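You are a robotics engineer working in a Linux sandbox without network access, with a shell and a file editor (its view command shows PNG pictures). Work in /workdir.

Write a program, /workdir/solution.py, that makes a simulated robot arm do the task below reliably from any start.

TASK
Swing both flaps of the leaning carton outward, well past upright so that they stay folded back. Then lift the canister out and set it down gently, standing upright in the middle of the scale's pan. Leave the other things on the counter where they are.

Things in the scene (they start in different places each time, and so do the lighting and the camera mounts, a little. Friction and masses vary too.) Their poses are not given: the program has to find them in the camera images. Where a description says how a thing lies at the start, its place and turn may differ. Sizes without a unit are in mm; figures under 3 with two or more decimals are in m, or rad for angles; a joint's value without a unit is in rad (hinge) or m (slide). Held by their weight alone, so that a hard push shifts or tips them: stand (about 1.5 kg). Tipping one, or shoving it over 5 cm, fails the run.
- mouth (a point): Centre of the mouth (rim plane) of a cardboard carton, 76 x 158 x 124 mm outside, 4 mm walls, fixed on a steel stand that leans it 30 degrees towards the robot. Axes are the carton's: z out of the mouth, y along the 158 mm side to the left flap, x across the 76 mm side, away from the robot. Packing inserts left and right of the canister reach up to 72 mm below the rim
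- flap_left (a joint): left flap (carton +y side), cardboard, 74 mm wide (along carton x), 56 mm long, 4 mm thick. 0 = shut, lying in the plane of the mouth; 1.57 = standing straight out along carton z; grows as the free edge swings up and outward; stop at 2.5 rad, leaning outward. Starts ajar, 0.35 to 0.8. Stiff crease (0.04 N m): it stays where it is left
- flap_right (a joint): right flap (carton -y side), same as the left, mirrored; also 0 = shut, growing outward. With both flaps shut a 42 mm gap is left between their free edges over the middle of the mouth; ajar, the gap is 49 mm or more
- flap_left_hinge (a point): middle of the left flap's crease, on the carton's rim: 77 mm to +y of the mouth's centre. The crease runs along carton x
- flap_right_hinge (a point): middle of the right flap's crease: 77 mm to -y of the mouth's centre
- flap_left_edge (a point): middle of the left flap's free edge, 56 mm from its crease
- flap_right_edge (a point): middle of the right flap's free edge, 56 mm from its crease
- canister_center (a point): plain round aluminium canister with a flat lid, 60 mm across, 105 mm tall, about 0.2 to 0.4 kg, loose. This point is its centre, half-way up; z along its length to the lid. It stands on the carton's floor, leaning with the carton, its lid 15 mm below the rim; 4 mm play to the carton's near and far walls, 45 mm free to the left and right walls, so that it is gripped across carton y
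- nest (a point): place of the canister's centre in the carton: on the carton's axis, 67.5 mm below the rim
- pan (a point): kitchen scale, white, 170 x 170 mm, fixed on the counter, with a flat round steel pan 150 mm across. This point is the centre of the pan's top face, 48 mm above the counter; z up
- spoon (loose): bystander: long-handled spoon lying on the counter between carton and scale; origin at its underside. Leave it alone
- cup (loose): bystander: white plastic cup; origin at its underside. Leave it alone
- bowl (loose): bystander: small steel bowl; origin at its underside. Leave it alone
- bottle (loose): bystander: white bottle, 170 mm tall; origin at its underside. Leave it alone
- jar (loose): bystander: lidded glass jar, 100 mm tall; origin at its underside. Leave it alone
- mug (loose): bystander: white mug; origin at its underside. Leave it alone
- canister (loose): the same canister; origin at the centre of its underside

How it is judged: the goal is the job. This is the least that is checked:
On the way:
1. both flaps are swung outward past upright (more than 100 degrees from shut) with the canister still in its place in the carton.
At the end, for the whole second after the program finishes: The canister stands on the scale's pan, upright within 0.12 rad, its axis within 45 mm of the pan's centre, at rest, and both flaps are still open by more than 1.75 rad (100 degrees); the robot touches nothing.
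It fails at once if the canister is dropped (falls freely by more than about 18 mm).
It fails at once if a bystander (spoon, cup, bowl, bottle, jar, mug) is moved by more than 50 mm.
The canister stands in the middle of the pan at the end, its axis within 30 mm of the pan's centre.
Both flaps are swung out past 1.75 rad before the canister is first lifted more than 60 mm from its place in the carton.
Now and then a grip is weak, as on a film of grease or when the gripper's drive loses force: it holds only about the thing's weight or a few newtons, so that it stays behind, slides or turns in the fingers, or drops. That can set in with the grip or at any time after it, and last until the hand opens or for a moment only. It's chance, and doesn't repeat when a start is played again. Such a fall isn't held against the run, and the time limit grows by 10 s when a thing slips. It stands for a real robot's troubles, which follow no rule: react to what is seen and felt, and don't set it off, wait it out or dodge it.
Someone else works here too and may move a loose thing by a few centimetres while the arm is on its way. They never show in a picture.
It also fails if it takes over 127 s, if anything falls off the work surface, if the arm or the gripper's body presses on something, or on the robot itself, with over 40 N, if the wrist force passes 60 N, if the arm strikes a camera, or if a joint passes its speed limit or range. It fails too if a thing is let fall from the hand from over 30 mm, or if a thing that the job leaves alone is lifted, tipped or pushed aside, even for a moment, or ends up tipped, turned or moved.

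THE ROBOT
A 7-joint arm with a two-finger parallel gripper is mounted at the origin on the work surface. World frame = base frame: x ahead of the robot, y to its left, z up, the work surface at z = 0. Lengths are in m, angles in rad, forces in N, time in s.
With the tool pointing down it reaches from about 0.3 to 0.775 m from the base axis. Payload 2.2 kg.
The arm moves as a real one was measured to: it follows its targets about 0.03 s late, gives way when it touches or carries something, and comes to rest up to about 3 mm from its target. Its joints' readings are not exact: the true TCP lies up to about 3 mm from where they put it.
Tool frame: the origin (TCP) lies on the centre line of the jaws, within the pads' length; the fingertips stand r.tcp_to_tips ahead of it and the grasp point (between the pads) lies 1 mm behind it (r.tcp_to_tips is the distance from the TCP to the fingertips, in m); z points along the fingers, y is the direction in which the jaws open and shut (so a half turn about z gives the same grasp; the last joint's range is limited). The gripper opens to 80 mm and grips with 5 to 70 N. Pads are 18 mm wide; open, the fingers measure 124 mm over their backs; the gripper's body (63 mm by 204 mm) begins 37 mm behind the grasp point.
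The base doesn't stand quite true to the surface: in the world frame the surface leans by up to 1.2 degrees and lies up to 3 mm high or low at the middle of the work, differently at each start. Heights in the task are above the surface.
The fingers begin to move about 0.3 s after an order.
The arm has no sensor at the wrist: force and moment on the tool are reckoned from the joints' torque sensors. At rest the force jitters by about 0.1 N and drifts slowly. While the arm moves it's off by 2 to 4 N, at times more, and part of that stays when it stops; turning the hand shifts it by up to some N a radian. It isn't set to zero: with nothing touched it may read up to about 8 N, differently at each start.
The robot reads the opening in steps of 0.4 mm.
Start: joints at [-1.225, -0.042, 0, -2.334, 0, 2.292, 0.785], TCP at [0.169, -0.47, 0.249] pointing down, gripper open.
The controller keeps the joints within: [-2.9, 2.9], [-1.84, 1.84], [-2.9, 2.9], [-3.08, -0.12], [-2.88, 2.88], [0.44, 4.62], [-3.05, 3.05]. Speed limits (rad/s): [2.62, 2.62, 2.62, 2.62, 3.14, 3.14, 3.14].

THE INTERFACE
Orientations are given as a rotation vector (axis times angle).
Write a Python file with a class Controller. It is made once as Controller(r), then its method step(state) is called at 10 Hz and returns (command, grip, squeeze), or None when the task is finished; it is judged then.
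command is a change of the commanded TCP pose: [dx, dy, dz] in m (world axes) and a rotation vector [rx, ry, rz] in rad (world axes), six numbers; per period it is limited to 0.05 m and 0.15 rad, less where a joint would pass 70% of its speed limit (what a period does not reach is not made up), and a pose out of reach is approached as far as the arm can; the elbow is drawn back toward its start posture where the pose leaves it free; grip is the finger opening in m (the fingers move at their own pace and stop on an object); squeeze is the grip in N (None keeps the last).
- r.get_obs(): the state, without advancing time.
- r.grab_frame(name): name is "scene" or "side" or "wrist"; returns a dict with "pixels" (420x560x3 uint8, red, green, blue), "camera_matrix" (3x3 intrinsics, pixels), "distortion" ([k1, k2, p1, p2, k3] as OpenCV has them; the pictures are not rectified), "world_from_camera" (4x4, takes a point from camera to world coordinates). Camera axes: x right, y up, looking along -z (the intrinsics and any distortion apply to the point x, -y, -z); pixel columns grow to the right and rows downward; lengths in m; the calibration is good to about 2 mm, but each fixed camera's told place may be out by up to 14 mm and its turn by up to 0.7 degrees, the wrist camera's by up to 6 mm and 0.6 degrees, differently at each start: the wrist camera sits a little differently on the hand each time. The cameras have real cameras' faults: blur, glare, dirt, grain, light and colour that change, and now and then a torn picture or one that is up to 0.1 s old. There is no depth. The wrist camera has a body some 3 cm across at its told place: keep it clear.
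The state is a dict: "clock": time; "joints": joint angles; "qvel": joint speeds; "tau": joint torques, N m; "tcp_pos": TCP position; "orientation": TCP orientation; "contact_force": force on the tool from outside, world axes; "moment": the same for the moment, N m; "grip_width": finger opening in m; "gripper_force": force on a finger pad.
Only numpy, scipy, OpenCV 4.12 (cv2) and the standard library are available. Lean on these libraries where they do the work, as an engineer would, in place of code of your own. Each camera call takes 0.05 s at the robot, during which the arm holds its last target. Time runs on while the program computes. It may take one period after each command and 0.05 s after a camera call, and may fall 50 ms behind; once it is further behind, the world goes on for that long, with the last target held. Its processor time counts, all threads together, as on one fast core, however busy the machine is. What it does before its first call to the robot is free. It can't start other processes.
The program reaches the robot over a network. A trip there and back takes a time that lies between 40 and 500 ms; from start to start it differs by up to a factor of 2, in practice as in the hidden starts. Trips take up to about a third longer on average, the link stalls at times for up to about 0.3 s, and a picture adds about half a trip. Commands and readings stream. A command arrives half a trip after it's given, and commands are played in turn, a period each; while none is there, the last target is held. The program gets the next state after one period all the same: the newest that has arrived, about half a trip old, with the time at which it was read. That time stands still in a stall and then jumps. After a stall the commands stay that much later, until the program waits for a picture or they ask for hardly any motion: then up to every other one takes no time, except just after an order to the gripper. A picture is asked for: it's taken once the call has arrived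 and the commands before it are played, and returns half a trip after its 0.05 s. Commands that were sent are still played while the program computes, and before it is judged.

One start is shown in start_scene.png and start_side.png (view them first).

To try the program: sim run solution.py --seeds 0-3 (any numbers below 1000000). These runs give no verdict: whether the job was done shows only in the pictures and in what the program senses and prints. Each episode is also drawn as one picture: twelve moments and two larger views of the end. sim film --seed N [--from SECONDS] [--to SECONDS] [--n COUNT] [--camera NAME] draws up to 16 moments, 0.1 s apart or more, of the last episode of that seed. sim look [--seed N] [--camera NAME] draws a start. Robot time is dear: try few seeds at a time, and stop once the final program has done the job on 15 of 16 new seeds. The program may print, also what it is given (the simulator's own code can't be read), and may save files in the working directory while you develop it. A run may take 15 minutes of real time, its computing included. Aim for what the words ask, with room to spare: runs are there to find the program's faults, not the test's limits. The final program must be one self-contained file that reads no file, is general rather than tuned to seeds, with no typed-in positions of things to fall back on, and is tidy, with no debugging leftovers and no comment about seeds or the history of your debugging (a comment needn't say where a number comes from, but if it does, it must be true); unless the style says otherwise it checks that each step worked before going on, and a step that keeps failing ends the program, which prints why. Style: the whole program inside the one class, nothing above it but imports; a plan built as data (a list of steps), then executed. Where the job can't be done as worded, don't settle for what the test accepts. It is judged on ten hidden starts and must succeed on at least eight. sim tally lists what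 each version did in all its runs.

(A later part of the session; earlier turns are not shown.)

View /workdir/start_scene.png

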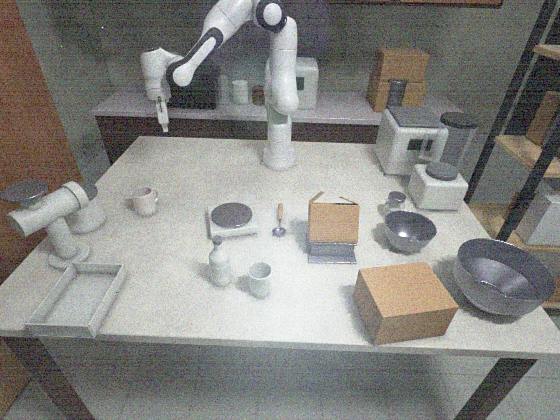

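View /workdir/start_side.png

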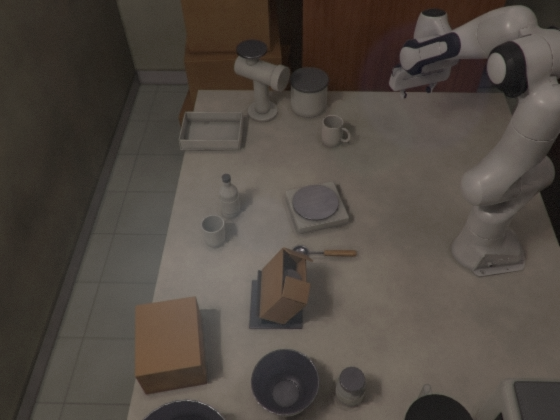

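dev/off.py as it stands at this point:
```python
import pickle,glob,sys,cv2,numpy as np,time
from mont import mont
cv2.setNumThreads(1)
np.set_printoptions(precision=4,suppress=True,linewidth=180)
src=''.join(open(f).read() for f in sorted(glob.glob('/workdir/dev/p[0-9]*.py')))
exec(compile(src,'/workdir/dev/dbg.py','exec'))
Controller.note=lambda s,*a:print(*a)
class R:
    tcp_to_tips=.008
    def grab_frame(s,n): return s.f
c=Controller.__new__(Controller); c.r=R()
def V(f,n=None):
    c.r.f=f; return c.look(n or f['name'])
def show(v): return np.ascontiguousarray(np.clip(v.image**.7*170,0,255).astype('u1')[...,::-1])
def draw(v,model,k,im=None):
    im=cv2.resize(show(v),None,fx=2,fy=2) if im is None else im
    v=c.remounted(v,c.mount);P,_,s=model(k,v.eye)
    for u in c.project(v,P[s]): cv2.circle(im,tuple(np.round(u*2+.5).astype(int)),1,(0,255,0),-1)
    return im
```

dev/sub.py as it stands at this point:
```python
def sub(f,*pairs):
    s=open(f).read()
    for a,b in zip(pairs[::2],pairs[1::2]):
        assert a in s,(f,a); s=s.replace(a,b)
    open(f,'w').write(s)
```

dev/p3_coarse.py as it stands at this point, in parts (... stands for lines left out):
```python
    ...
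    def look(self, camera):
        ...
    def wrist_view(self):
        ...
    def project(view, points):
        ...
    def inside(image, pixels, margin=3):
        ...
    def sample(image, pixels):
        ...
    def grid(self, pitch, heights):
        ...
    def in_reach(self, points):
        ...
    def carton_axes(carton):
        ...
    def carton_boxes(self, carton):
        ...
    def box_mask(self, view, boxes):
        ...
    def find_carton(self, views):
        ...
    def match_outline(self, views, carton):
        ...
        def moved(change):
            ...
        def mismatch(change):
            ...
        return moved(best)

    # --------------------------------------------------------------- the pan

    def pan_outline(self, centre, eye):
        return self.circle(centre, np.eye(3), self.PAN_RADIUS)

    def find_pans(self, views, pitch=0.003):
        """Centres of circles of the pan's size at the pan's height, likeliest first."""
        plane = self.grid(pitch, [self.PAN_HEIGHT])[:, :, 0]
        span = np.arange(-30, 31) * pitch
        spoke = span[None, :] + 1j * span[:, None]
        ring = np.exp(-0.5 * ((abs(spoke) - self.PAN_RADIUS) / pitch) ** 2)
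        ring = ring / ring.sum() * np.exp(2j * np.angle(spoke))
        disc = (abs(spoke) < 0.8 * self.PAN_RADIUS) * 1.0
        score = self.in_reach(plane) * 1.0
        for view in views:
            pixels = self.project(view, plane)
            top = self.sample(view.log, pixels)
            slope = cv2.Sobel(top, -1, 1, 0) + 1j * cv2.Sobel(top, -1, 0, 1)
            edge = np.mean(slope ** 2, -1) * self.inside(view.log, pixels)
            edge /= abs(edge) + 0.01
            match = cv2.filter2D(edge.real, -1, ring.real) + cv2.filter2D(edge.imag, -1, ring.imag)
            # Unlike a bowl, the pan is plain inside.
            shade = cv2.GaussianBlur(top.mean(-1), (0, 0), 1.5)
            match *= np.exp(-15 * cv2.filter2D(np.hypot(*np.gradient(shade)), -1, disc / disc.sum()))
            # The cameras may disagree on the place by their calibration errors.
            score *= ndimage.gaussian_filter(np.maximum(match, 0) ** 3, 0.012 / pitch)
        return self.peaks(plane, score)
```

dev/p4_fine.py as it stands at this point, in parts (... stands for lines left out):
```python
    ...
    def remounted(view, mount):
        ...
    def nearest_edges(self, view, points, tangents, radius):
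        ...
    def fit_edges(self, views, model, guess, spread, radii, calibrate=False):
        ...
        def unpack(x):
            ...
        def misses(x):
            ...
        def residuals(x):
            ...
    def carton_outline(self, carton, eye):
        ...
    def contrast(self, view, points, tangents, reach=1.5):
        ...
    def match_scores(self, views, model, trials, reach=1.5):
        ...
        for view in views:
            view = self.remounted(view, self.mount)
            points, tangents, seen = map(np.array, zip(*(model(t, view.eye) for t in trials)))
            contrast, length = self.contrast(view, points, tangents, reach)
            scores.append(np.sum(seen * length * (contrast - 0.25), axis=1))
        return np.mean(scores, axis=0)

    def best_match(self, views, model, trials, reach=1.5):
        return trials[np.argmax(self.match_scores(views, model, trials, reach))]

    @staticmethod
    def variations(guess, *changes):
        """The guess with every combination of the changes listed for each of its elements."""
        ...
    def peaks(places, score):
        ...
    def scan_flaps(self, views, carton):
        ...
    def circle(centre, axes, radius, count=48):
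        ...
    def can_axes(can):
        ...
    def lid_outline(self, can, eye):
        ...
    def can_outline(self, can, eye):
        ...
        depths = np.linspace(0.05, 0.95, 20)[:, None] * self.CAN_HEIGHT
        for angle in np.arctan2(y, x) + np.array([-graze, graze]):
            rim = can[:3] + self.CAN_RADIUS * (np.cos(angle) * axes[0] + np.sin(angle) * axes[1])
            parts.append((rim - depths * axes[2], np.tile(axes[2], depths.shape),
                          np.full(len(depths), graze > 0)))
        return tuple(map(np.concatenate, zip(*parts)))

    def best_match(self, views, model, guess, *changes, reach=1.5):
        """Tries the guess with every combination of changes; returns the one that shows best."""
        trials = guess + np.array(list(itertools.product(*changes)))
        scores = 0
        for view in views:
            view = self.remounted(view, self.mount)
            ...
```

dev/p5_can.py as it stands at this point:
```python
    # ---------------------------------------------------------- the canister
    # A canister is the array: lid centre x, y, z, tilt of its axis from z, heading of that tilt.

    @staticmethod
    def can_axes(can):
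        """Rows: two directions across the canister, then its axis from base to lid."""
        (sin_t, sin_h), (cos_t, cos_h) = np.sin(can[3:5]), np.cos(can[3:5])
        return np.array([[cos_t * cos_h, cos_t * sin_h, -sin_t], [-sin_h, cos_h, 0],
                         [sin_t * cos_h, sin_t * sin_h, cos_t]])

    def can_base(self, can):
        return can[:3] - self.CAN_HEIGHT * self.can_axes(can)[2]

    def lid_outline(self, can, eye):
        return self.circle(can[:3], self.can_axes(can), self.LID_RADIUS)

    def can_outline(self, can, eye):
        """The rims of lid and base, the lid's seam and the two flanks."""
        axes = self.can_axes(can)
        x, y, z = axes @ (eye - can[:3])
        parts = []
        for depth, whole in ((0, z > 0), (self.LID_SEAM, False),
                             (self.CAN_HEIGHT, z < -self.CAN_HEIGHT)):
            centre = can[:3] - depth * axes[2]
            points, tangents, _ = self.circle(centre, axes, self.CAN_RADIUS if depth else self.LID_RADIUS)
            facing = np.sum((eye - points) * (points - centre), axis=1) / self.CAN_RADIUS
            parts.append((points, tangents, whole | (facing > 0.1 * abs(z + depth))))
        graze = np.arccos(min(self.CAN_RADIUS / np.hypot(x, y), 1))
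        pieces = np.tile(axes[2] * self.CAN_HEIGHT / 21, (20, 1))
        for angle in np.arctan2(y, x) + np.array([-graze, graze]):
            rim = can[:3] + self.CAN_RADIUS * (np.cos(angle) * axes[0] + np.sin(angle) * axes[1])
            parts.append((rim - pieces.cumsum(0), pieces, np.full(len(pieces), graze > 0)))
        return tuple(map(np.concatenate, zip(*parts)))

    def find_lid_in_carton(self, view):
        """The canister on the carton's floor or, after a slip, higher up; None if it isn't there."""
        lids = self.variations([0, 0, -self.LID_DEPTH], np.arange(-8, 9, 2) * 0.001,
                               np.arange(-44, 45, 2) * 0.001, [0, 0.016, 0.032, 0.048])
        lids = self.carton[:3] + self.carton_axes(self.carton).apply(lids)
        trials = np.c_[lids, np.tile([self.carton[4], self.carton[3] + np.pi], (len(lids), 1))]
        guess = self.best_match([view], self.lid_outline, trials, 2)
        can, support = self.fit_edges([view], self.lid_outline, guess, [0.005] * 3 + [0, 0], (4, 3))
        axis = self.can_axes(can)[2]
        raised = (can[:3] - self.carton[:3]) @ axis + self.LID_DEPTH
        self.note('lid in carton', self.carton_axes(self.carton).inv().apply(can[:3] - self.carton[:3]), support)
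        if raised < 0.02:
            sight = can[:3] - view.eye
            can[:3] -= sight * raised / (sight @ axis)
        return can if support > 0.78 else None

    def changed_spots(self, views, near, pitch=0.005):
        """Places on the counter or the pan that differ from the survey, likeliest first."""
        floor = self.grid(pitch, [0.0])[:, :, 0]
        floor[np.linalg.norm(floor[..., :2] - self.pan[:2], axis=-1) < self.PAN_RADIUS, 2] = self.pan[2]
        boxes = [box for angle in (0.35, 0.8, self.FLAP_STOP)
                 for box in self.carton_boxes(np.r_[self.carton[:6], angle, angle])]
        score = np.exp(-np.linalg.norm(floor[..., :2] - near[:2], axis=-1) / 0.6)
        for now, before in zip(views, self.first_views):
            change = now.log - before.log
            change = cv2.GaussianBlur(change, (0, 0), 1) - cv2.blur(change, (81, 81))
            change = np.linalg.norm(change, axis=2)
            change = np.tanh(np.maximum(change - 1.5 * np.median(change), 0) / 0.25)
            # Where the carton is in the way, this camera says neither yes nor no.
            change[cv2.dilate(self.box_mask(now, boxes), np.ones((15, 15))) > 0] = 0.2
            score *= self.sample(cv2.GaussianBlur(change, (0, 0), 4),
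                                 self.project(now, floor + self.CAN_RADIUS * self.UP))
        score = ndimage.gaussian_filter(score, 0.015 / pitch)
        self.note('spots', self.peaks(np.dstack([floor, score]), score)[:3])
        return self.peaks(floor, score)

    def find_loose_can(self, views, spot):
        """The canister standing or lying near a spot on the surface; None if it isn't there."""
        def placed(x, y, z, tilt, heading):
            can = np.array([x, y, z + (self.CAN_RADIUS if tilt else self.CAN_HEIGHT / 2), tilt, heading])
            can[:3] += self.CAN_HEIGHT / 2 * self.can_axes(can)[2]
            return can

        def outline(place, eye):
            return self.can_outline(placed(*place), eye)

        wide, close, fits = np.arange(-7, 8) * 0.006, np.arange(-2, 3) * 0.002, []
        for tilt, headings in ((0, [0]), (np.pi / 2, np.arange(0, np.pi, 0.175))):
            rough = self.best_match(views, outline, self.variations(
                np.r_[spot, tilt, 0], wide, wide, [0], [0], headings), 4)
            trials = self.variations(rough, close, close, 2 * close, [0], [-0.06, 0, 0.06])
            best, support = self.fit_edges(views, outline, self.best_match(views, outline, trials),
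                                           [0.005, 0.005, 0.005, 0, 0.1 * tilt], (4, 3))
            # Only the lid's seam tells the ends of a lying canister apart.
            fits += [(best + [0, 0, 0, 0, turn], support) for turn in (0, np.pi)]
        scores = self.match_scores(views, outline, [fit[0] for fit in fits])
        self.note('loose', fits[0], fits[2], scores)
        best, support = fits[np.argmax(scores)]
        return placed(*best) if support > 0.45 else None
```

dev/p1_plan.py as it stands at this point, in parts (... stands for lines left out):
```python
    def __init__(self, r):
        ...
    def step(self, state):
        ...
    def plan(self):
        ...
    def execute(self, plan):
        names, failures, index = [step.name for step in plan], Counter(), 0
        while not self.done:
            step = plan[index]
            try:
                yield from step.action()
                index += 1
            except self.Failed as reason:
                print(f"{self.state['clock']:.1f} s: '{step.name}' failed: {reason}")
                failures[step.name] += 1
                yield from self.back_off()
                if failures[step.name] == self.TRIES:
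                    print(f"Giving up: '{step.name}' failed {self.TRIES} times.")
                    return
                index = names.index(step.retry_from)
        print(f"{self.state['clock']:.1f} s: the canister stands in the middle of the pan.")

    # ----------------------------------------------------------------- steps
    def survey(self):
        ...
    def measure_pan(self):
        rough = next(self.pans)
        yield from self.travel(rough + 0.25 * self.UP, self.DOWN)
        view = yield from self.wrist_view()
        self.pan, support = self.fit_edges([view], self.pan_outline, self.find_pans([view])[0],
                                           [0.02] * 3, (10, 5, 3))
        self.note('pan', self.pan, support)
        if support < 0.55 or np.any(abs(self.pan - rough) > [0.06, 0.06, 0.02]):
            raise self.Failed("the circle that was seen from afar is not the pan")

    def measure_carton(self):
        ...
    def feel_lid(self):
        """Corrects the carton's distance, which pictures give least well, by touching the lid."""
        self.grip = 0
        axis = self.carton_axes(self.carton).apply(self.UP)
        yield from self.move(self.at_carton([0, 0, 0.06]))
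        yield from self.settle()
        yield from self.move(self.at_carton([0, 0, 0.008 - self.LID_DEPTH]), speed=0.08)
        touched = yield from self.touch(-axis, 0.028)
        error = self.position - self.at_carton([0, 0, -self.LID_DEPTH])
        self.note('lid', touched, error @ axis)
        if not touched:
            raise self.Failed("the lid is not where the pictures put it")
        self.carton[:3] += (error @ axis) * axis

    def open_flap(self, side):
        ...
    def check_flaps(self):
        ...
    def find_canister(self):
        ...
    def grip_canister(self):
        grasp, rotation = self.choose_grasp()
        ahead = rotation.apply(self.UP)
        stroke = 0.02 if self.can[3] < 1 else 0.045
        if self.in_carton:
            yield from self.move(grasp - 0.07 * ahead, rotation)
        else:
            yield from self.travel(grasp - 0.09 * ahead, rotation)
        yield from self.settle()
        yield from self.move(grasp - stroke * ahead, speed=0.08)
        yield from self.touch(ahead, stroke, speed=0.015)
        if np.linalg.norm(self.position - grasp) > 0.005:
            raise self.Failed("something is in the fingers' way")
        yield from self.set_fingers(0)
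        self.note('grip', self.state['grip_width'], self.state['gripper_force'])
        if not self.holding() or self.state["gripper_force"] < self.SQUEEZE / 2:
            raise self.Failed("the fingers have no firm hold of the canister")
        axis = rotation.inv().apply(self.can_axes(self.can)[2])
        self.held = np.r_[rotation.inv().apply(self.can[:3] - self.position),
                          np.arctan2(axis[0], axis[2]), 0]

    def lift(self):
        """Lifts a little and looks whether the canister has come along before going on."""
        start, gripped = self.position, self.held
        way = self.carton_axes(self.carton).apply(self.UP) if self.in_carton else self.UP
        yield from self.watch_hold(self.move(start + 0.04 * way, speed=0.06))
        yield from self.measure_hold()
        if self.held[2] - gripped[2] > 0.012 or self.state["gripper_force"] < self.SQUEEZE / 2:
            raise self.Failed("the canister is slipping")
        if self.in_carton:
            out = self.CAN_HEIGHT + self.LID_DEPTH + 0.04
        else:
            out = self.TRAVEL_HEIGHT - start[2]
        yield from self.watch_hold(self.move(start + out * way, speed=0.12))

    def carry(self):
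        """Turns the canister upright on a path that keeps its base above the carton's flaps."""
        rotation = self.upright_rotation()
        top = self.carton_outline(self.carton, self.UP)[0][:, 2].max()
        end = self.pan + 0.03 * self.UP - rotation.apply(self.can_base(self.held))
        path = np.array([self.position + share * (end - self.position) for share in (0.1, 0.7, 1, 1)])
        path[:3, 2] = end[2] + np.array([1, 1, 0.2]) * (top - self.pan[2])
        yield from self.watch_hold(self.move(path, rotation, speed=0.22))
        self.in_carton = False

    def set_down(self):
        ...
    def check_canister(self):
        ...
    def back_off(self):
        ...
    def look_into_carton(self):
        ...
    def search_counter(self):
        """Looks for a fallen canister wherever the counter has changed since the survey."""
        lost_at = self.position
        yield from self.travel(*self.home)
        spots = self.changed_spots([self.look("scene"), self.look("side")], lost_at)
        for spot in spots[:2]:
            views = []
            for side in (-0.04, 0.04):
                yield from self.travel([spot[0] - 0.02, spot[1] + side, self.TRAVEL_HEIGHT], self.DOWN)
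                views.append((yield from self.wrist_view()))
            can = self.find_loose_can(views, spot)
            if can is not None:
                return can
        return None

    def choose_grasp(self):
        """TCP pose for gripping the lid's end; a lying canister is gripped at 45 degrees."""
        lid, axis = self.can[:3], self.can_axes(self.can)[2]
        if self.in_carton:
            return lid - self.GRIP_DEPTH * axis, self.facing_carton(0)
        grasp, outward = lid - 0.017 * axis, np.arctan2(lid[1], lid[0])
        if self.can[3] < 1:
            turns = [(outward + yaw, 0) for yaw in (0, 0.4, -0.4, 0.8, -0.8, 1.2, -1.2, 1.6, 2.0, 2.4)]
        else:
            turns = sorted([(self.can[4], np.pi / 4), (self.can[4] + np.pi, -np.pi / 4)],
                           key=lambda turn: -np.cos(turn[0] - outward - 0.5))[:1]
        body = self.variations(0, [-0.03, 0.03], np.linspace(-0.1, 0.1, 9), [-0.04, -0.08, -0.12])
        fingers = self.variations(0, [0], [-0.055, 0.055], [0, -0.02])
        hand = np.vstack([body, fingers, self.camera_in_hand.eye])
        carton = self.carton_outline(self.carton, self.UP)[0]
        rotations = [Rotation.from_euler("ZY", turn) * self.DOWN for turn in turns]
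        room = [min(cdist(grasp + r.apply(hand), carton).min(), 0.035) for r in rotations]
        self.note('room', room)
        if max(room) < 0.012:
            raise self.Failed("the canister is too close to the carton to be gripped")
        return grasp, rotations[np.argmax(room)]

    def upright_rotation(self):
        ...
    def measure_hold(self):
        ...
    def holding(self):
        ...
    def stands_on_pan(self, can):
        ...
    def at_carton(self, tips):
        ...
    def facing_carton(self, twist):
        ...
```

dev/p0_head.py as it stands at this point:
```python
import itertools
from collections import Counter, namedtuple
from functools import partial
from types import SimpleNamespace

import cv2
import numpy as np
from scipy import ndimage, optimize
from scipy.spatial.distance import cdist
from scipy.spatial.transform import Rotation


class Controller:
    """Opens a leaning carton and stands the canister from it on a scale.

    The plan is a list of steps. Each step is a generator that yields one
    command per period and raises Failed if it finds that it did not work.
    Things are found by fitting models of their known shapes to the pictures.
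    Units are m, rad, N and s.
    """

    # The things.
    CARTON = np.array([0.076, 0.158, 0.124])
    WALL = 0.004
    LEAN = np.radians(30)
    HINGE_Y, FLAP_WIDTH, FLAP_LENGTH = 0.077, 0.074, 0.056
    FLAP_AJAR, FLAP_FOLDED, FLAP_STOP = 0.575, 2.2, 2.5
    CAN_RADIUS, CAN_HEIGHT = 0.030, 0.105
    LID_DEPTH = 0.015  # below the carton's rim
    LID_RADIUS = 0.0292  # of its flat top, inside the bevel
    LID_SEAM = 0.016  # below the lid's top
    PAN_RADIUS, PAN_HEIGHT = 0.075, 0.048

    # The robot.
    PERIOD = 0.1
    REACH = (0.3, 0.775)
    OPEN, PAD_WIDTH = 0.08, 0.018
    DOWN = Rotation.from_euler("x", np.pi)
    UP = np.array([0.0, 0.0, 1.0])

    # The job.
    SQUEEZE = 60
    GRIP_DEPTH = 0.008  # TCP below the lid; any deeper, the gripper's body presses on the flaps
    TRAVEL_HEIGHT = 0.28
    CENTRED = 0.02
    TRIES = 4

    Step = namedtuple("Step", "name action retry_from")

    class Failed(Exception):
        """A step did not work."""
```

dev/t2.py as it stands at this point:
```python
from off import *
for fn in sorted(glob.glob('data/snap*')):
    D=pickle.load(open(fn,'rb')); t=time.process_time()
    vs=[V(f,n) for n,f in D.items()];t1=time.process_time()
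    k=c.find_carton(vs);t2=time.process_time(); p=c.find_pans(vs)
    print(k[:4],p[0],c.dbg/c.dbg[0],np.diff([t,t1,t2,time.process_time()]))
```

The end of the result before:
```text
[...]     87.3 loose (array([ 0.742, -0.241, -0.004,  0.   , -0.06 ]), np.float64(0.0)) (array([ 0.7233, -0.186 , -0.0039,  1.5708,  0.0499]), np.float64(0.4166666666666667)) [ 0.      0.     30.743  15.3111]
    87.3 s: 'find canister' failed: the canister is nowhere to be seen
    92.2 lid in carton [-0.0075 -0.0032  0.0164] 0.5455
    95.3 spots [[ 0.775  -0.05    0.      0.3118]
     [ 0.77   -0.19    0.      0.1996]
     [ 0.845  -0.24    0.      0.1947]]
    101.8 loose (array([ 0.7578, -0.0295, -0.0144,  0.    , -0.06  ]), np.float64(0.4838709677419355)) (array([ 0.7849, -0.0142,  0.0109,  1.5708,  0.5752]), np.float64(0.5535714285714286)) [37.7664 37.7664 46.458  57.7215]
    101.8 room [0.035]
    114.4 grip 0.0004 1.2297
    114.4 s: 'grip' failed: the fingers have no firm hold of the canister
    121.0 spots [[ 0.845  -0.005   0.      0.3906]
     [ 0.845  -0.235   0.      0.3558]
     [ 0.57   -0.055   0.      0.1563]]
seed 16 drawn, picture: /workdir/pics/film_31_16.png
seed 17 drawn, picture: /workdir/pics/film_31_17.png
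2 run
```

```bash
cd /workdir; cat > dev/t8.py <<'E'
from off import *
o=[]
for fn in sys.argv[1:]:
  F,L=pickle.load(open(fn,'rb'))
  i=[i for i,f in enumerate(F) if f['name']=='scene'][1]
  o+=[f['pixels'][...,::-1] for f in F[i:i+4]]
mont(o,4,'dev/a.png')
E
python3 dev/t8.py data/r_2198bd.pkl data/r_392e79.pkl data/run_1799216430616.pkl
```

View /workdir/dev/a.png

View /workdir/pics/film_31_17.png

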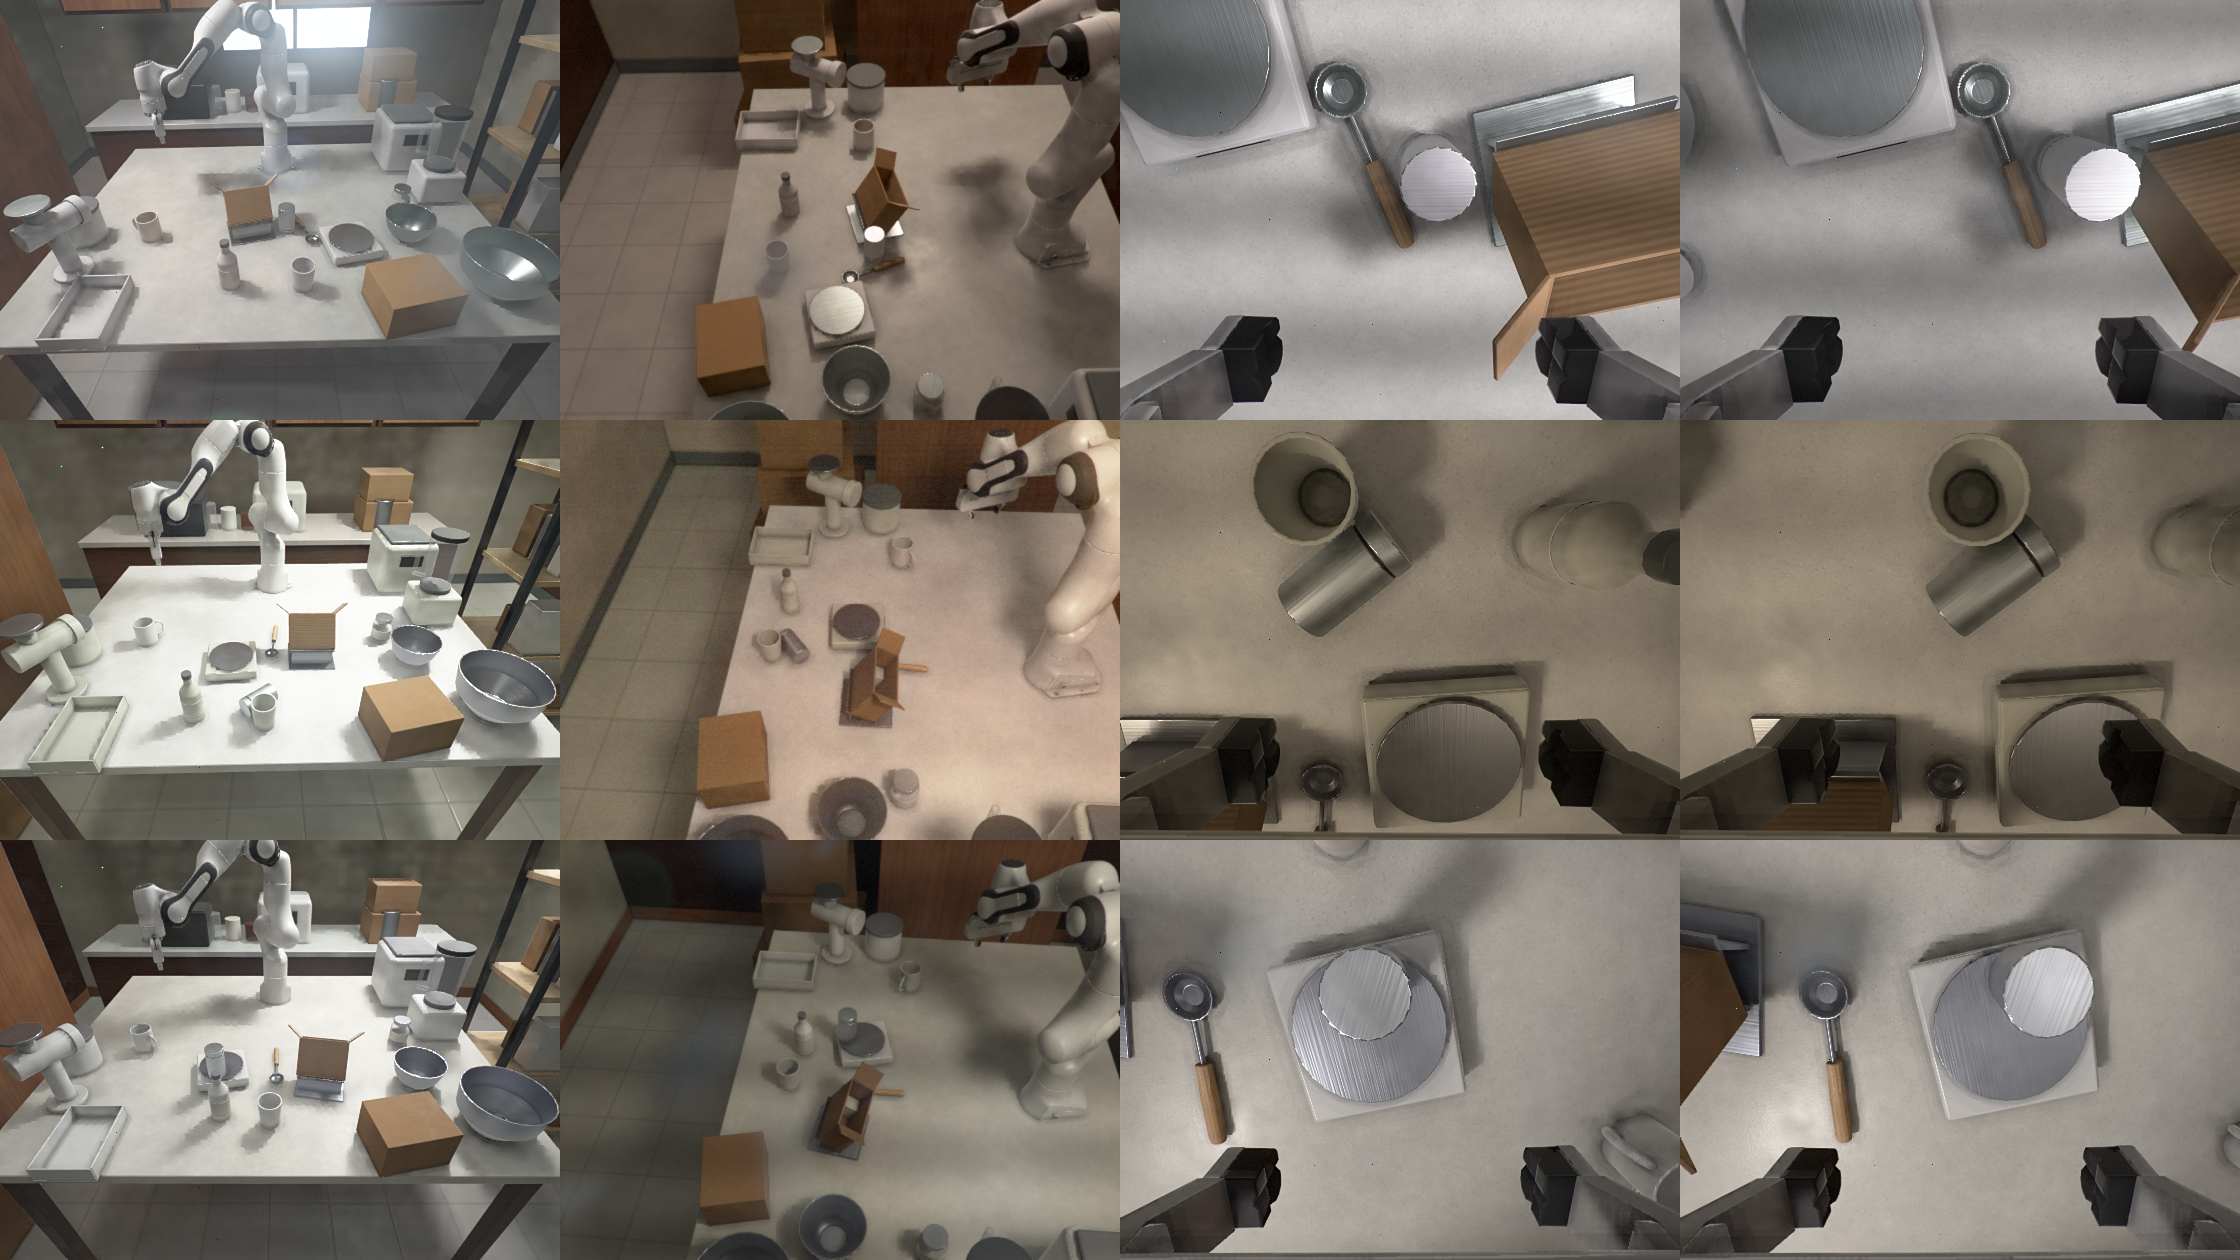

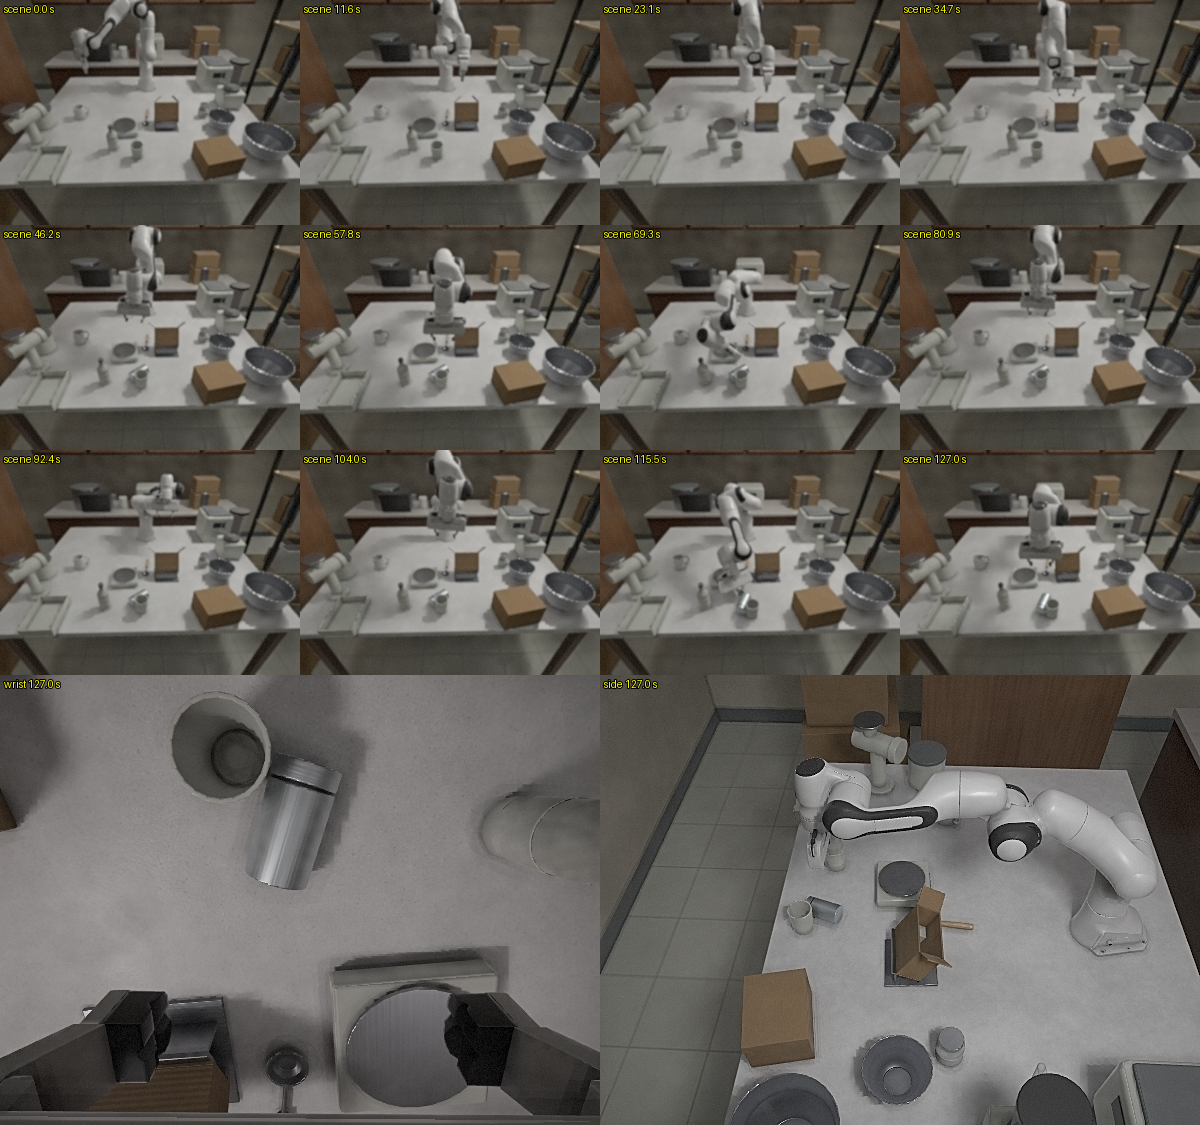

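```bash
cd /workdir; python3 - <<'E'
import sys;sys.path.insert(0,'dev')
from sub import sub
s=open('dev/p3_coarse.py').read()
s=s[:s.index("    def find_pans(")]+'''    def find_pans(self, views):
        """Centres of circles of the pan's size at the pan's height, likeliest first."""
        plane = self.grid(self.PITCH, [self.PAN_HEIGHT])[:, :, 0]
        rim = self.circle(0, np.eye(3), self.PAN_RADIUS, 150)[:2]
        score = self.in_reach(plane) * 1.0
        for view in views:
            match = self.match_from_above(view, plane, [rim])[0]
            # Unlike a bowl, the pan is plain inside.
            shade = cv2.GaussianBlur(self.sample(view.log[..., 1], self.project(view, plane)), (0, 0), 1.5)
            match *= np.exp(-15 * cv2.blur(np.hypot(*np.gradient(shade)), (31, 31)))
            # The cameras may disagree on the place by their calibration errors.
            score *= ndimage.gaussian_filter(match ** 3, 0.012 / self.PITCH)
        return self.peaks(plane, score)

'''
open('dev/p3_coarse.py','w').write(s)
sub('dev/p0_head.py',"    TRIES = 4\n","    TRIES = 4\n    LAST_RETRY = 112  # a retry begun later than this could not end in time\n    PITCH = 0.003  # of maps of the counter\n")
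sub('dev/p4_fine.py',"    def best_match(",'''    def match_from_above(self, view, plane, shapes):
        """For each flat shape (points, tangents), a map of how well it matches across a level plane."""
        pixels = self.project(self.remounted(view, self.mount), plane)
        top = self.sample(view.log, pixels)
        # Squaring makes opposite directions equal.
        edge = np.mean((cv2.Sobel(top, -1, 0, 1) + 1j * cv2.Sobel(top, -1, 1, 0)) ** 2, -1)
        edge *= self.inside(view.log, pixels) / (abs(edge) + 0.01)
        maps = []
        for points, tangents in shapes:
            kernel = np.zeros((61, 61), complex)
            cells = np.round(points[:, :2] / self.PITCH).astype(int) + 30
            np.add.at(kernel, tuple(cells.T), -np.exp(2j * np.arctan2(tangents[:, 1], tangents[:, 0])))
            kernel = ndimage.gaussian_filter(kernel, 1) / len(points)
            maps.append(cv2.filter2D(edge.real, -1, kernel.real) + cv2.filter2D(edge.imag, -1, kernel.imag))
        return np.maximum(maps, 0)

    def best_match(''')
s=open('dev/p5_can.py').read()
s=s[:s.index("    def changed_spots(")]+'''    def change_map(self, views):
        """How much the counter differs from the survey, at about the height of a fallen canister."""
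        voxels = self.grid(self.PITCH, [0.03, 0.05, 0.07])
        boxes = [box for angle in (0.35, 0.8, self.FLAP_STOP)
                 for box in self.carton_boxes(np.r_[self.carton[:6], angle, angle])]
        score = 1
        for now, before in zip(views, self.first_views):
            change = now.log - before.log
            change = cv2.GaussianBlur(change, (0, 0), 1) - cv2.blur(change, (81, 81))
            change = np.linalg.norm(change, axis=2)
            change = np.tanh(np.maximum(change - 1.5 * np.median(change), 0) / 0.25)
            # The carton may hide a change, and its flaps have changed anyway.
            hidden = self.box_mask(now, boxes[:1]) > 0
            flaps = cv2.dilate(self.box_mask(now, boxes[1::3] + boxes[2::3]), np.ones((11, 11))) > 0
            change = np.where(flaps, 0.2, np.maximum(change, 0.3 * hidden))
            score *= self.sample(cv2.GaussianBlur(change, (0, 0), 3), self.project(now, voxels))
        return ndimage.gaussian_filter(score.mean(2), 0.012 / self.PITCH)

    def find_loose_can(self, views, changed):
        """The canister standing or lying where the map is marked as changed; None if it isn't."""
        def placed(x, y, z, tilt, heading):
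            can = np.array([x, y, z + (self.CAN_RADIUS if tilt else self.CAN_HEIGHT / 2), tilt, heading])
            can[:3] += self.CAN_HEIGHT / 2 * self.can_axes(can)[2]
            return can

        def outline(place, eye):
            return self.can_outline(placed(*place), eye)

        def shape(tilt, heading):
            points, tangents, seen = outline([0, 0, 0, tilt, heading], self.UP)
            return points[seen], tangents[seen]

        close, fits = np.arange(-2, 3) * 0.003, []
        for floor, tilt in itertools.product(self.pan[2] - [self.PAN_HEIGHT, 0], (0, np.pi / 2)):
            headings = np.arange(0, np.pi, 0.13) if tilt else [0]
            plane = self.grid(self.PITCH, [placed(0, 0, floor, tilt, 0)[2]])[:, :, 0]
            shapes = [shape(tilt, heading) for heading in headings]
            match = sum(self.match_from_above(view, plane, shapes) for view in views)
            over_pan = np.linalg.norm(plane[..., :2] - self.pan[:2], axis=-1) < self.PAN_RADIUS
            match *= changed & (over_pan == (floor == self.pan[2]))
            if not match.any():
                continue
            turn, row, column = np.unravel_index(match.argmax(), match.shape)
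            trials = self.variations(np.r_[plane[row, column, :2], floor, tilt, headings[turn]],
                                     close, close, [-0.005, 0, 0.005], [0], [-0.07, 0, 0.07])
            best, _ = self.fit_edges(views, outline, self.best_match(views, outline, trials, 2),
                                     [0.005, 0.005, 0.002, 0, 0.1 * tilt], (4, 3))
            # Only the lid's seam tells the ends of a lying canister apart.
            fits += [placed(*best), placed(*best + [0, 0, 0, 0, np.pi])]
        if not fits:
            return None
        scores = self.match_scores(views, self.can_outline, fits)
        self.note('loose', np.c_[fits, scores])
        return fits[np.argmax(scores)] if max(scores) > 90 else None
'''
open('dev/p5_can.py','w').write(s)
s=open('dev/p1_plan.py').read()
a=s.index("        lost_at = self.position");b=s.index("    def choose_grasp")
s=s[:a]+'''        yield from self.travel(*self.home)
        change = self.change_map([self.look("scene"), self.look("side")])
        counter = self.grid(self.PITCH, [0.0])[:, :, 0]
        for x, y, _ in self.peaks(counter, change * self.in_reach(counter))[:2]:
            views = []
            for side in (-0.04, 0.04):
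                yield from self.travel([x - 0.03, y + side, self.TRAVEL_HEIGHT], self.DOWN)
                views.append((yield from self.wrist_view()))
            can = self.find_loose_can(views, change > 0.3 * change.max())
            if can is not None:
                return can
        return None

'''+s[b:]
open('dev/p1_plan.py','w').write(s)
sub('dev/p1_plan.py',
"""        return grasp, rotations[np.argmax(room)]
""","""        rotation = rotations[np.argmax(room)]
        if not self.in_reach(grasp - rotation.apply([0, 0, self.WRIST_TO_TCP])):
            raise self.Failed("the canister is out of reach")
        return grasp, rotation
""",
"""                if failures[step.name] == self.TRIES:
                    print(f"Giving up: '{step.name}' failed {self.TRIES} times.")
                    return
""","""                if failures[step.name] == self.TRIES:
                    print(f"Giving up: '{step.name}' failed {self.TRIES} times.")
                    return
                if self.state["clock"] > self.LAST_RETRY:
                    print("Giving up: there is no time for another try.")
                    return
""",
"""                          np.arctan2(axis[0], axis[2]), 0]
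""","""                          np.arctan2(axis[0], axis[2]), 0]
        yield from self.measure_hold()
""",
"gripped[2] > 0.012","gripped[2] > 0.004",
"""        path = np.array([self.position + share * (end - self.position) for share in (0.1, 0.7, 1, 1)])
        path[:3, 2] = end[2] + np.array([1, 1, 0.2]) * (top - self.pan[2])
        yield from self.watch_hold(self.move(path, rotation, speed=0.22))
        self.in_carton = False
""","""        path = np.linspace(self.position, end, 12)[1:]
        # It comes down past the flaps if it is from the carton, and else only over the pan.
        away = np.linalg.norm(path[:-1, :2] - self.carton[:2], axis=1) * self.in_carton
        path[:-1, 2] = end[2] + np.interp(away, [0.18, 0.28], [top - self.pan[2], 0])
        self.in_carton = False
        yield from self.watch_hold(self.move(path, rotation, speed=0.22))
""",
"[0.06, 0.06, 0.02]","[0.06, 0.06, 0.03]","0.008 - self.LID_DEPTH]), speed","0.006 - self.LID_DEPTH]), speed")
sub('dev/p0_head.py',"    REACH = (0.3, 0.775)\n","    REACH = (0.25, 0.775)\n    WRIST_TO_TCP = 0.21\n")
E
cat > dev/t9.py <<'E'
from off import *
o=[]
for fn in sys.argv[1:]:
  F,L=pickle.load(open(fn,'rb'));c.first_views=[V(f) for f in F[:2]]
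  for i in [i for i,f in enumerate(F) if f['name']=='scene'][1:3]:
    if i+4>len(F): continue
    c.__dict__.update(F[i]['vars']);vs=[V(f) for f in F[i:i+4]];t=time.process_time()
    ch=c.change_map(vs[:2]);print(c.peaks(np.dstack([c.grid(.003,[0])[:,:,0],ch]),ch)[:2].ravel())
    can=c.find_loose_can(vs[2:],ch>.3*ch.max());print(time.process_time()-t)
    o+=[draw(vs[2],c.can_outline,can)[::2,::2] if can is not None else show(vs[2]),cv2.applyColorMap((ch/ch.max()*255).astype('u1'),2)]
mont(o,4,'dev/a.png')
E
python3 dev/t9.py data/r_2198bd.pkl data/r_392e79.pkl data/run_1799216430616.pkl
sed -i 's/c.dbg\/c.dbg\[0\],//; s/^from off import \*/from off import *\nc.mount=np.zeros(6)/' dev/t2.py; python3 dev/t2.py
```

View /workdir/dev/a.png

```text
[ 0.542   0.113   0.      0.8014  0.578  -0.145   0.      0.2476]
loose [[  0.5068   0.0387   0.1084   0.       0.     209.4878]
 [  0.5068   0.0387   0.1084   0.       3.1416 209.4878]
 [  0.5469   0.0439   0.0539   1.5708   0.1654  57.2025]
 [  0.4433   0.0267   0.0539   1.5708   3.307   49.9427]]
1.2823971929999998
[0.542  0.11   0.     0.7704 0.464  0.059  0.     0.5862]
loose [[  0.5064   0.0393   0.1074   0.       0.     206.7582]
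 [  0.5064   0.0393   0.1074   0.       3.1416 206.7582]
 [  0.4597   0.0915   0.0493   1.5708   1.9451  71.0378]
 [  0.4981  -0.0063   0.0493   1.5708   5.0867  47.4426]]
1.2386164059999998
[ 0.785  -0.052   0.      0.6808  0.773  -0.196   0.      0.6005]
loose [[  0.8449  -0.0282   0.1124   0.      -0.07   149.1169]
 [  0.8449  -0.0282   0.1124   0.       3.0716 149.1169]
 [  0.6812  -0.1682   0.0351   1.5708   3.0891 -10.6891]
 [  0.786   -0.1737   0.0351   1.5708   6.2307 -58.7872]
 [  0.5627  -0.0835   0.1484   0.       0.      23.9795]
 [  0.5627  -0.0835   0.1484   0.       3.1416  23.9795]
 [  0.607   -0.0304   0.0744   1.5708   0.8545  32.7013]
 [  0.5381  -0.1096   0.0744   1.5708   3.9961  15.3676]]
1.4762062280000001
[ 0.785  -0.052   0.      0.694   0.848  -0.238   0.      0.6223]
loose [[ 0.5424 -0.058   0.1004  0.      0.     33.782 ]
 [ 0.5424 -0.058   0.1004  0.      3.1416 33.782 ]
 [ 0.493  -0.0436  0.0256  1.5708  2.6219 14.0119]
 [ 0.5841 -0.0958  0.0256  1.5708  5.7635 -5.9849]
 [ 0.5585 -0.078   0.1553  0.      0.07   -5.3358]
 [ 0.5585 -0.078   0.1553  0.      3.2116 -5.3358]
 [ 0.5027 -0.074   0.0715  1.5708  2.9273  5.1967]
 [ 0.6053 -0.0963  0.0715  1.5708  6.0689 -9.0577]]
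1.4819860500000006
[ 0.611  -0.175   0.      0.3651  0.677   0.023   0.      0.235 ]
loose [[  0.6623  -0.0098   0.1076   0.       0.     -38.0361]
 [  0.6623  -0.0098   0.1076   0.       3.1416 -38.0361]
 [  0.6723   0.0597   0.0233   1.5708   1.3232 -19.3381]
 [  0.6466  -0.0421   0.0233   1.5708   4.4648 -35.622 ]
 [  0.6257  -0.183    0.1461   0.       0.     168.6546]
 [  0.6257  -0.183    0.1461   0.       3.1416 168.6546]
 [  0.6693  -0.1869   0.0822   1.5708   0.3361  40.8496]
 [  0.5702  -0.2215   0.0822   1.5708   3.4777  20.8552]]
1.459419109999999
[ 0.617  -0.184   0.      0.415   0.23   -0.094   0.      0.3118]
loose [[  0.6454  -0.1927   0.1081   0.      -0.07    14.4278]
 [  0.6454  -0.1927   0.1081   0.       3.0716  14.4278]
 [  0.6815  -0.2082   0.0272   1.5708   0.1814  50.5204]
 [  0.5782  -0.2272   0.0272   1.5708   3.323   21.4952]
 [  0.6254  -0.1831   0.1457   0.       0.07   161.8549]
 [  0.6254  -0.1831   0.1457   0.       3.2116 161.8549]
 [  0.6785  -0.1937   0.0699   1.5708   0.2212  47.8069]
 [  0.576   -0.2168   0.0699   1.5708   3.3628  11.6425]]
1.4486241759999992
[ 0.5185 -0.1463  0.1405  0.0768] [0.533 0.287 0.048] [0.0206 0.034  0.0609]
[ 0.5892 -0.3055  0.1456  0.2805] [0.545 0.164 0.048] [0.0167 0.028  0.0584]
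[ 0.4938  0.2133  0.1574 -0.3945] [ 0.539 -0.265  0.048] [0.0137 0.0335 0.056 ]
[ 0.5157  0.298   0.167  -0.3717] [ 0.647 -0.253  0.048] [0.0136 0.0323 0.0581]
[0.5099 0.3028 0.1657 0.2117] [ 0.572 -0.136  0.048] [0.0144 0.0322 0.0576]
[ 0.4958 -0.1863  0.1494 -0.3303] [0.512 0.308 0.048] [0.0131 0.0387 0.0583]
[ 0.4795  0.2526  0.1567 -0.0323] [ 0.536 -0.133  0.048] [0.0152 0.0319 0.0565]
[ 0.5809 -0.2379  0.1598 -0.1992] [0.608 0.314 0.048] [0.0125 0.0319 0.0569]
[ 0.5073  0.1544  0.1369 -0.0323] [ 0.65  -0.187  0.048] [0.0125 0.0303 0.0566]
[ 0.5674  0.1858  0.1466 -0.2176] [ 0.578 -0.157  0.048] [0.0128 0.0329 0.0582]
[ 0.6175 -0.195   0.1474 -0.1142] [0.659 0.218 0.048] [0.0129 0.0311 0.0563]
[ 0.6078  0.2496  0.1537 -0.3727] [ 0.461 -0.25   0.048] [0.0136 0.0336 0.0576]
/workdir/dev/dbg.py:803: RuntimeWarning: divide by zero encountered in scalar divide
  sight = can[:3] - view.eye
```

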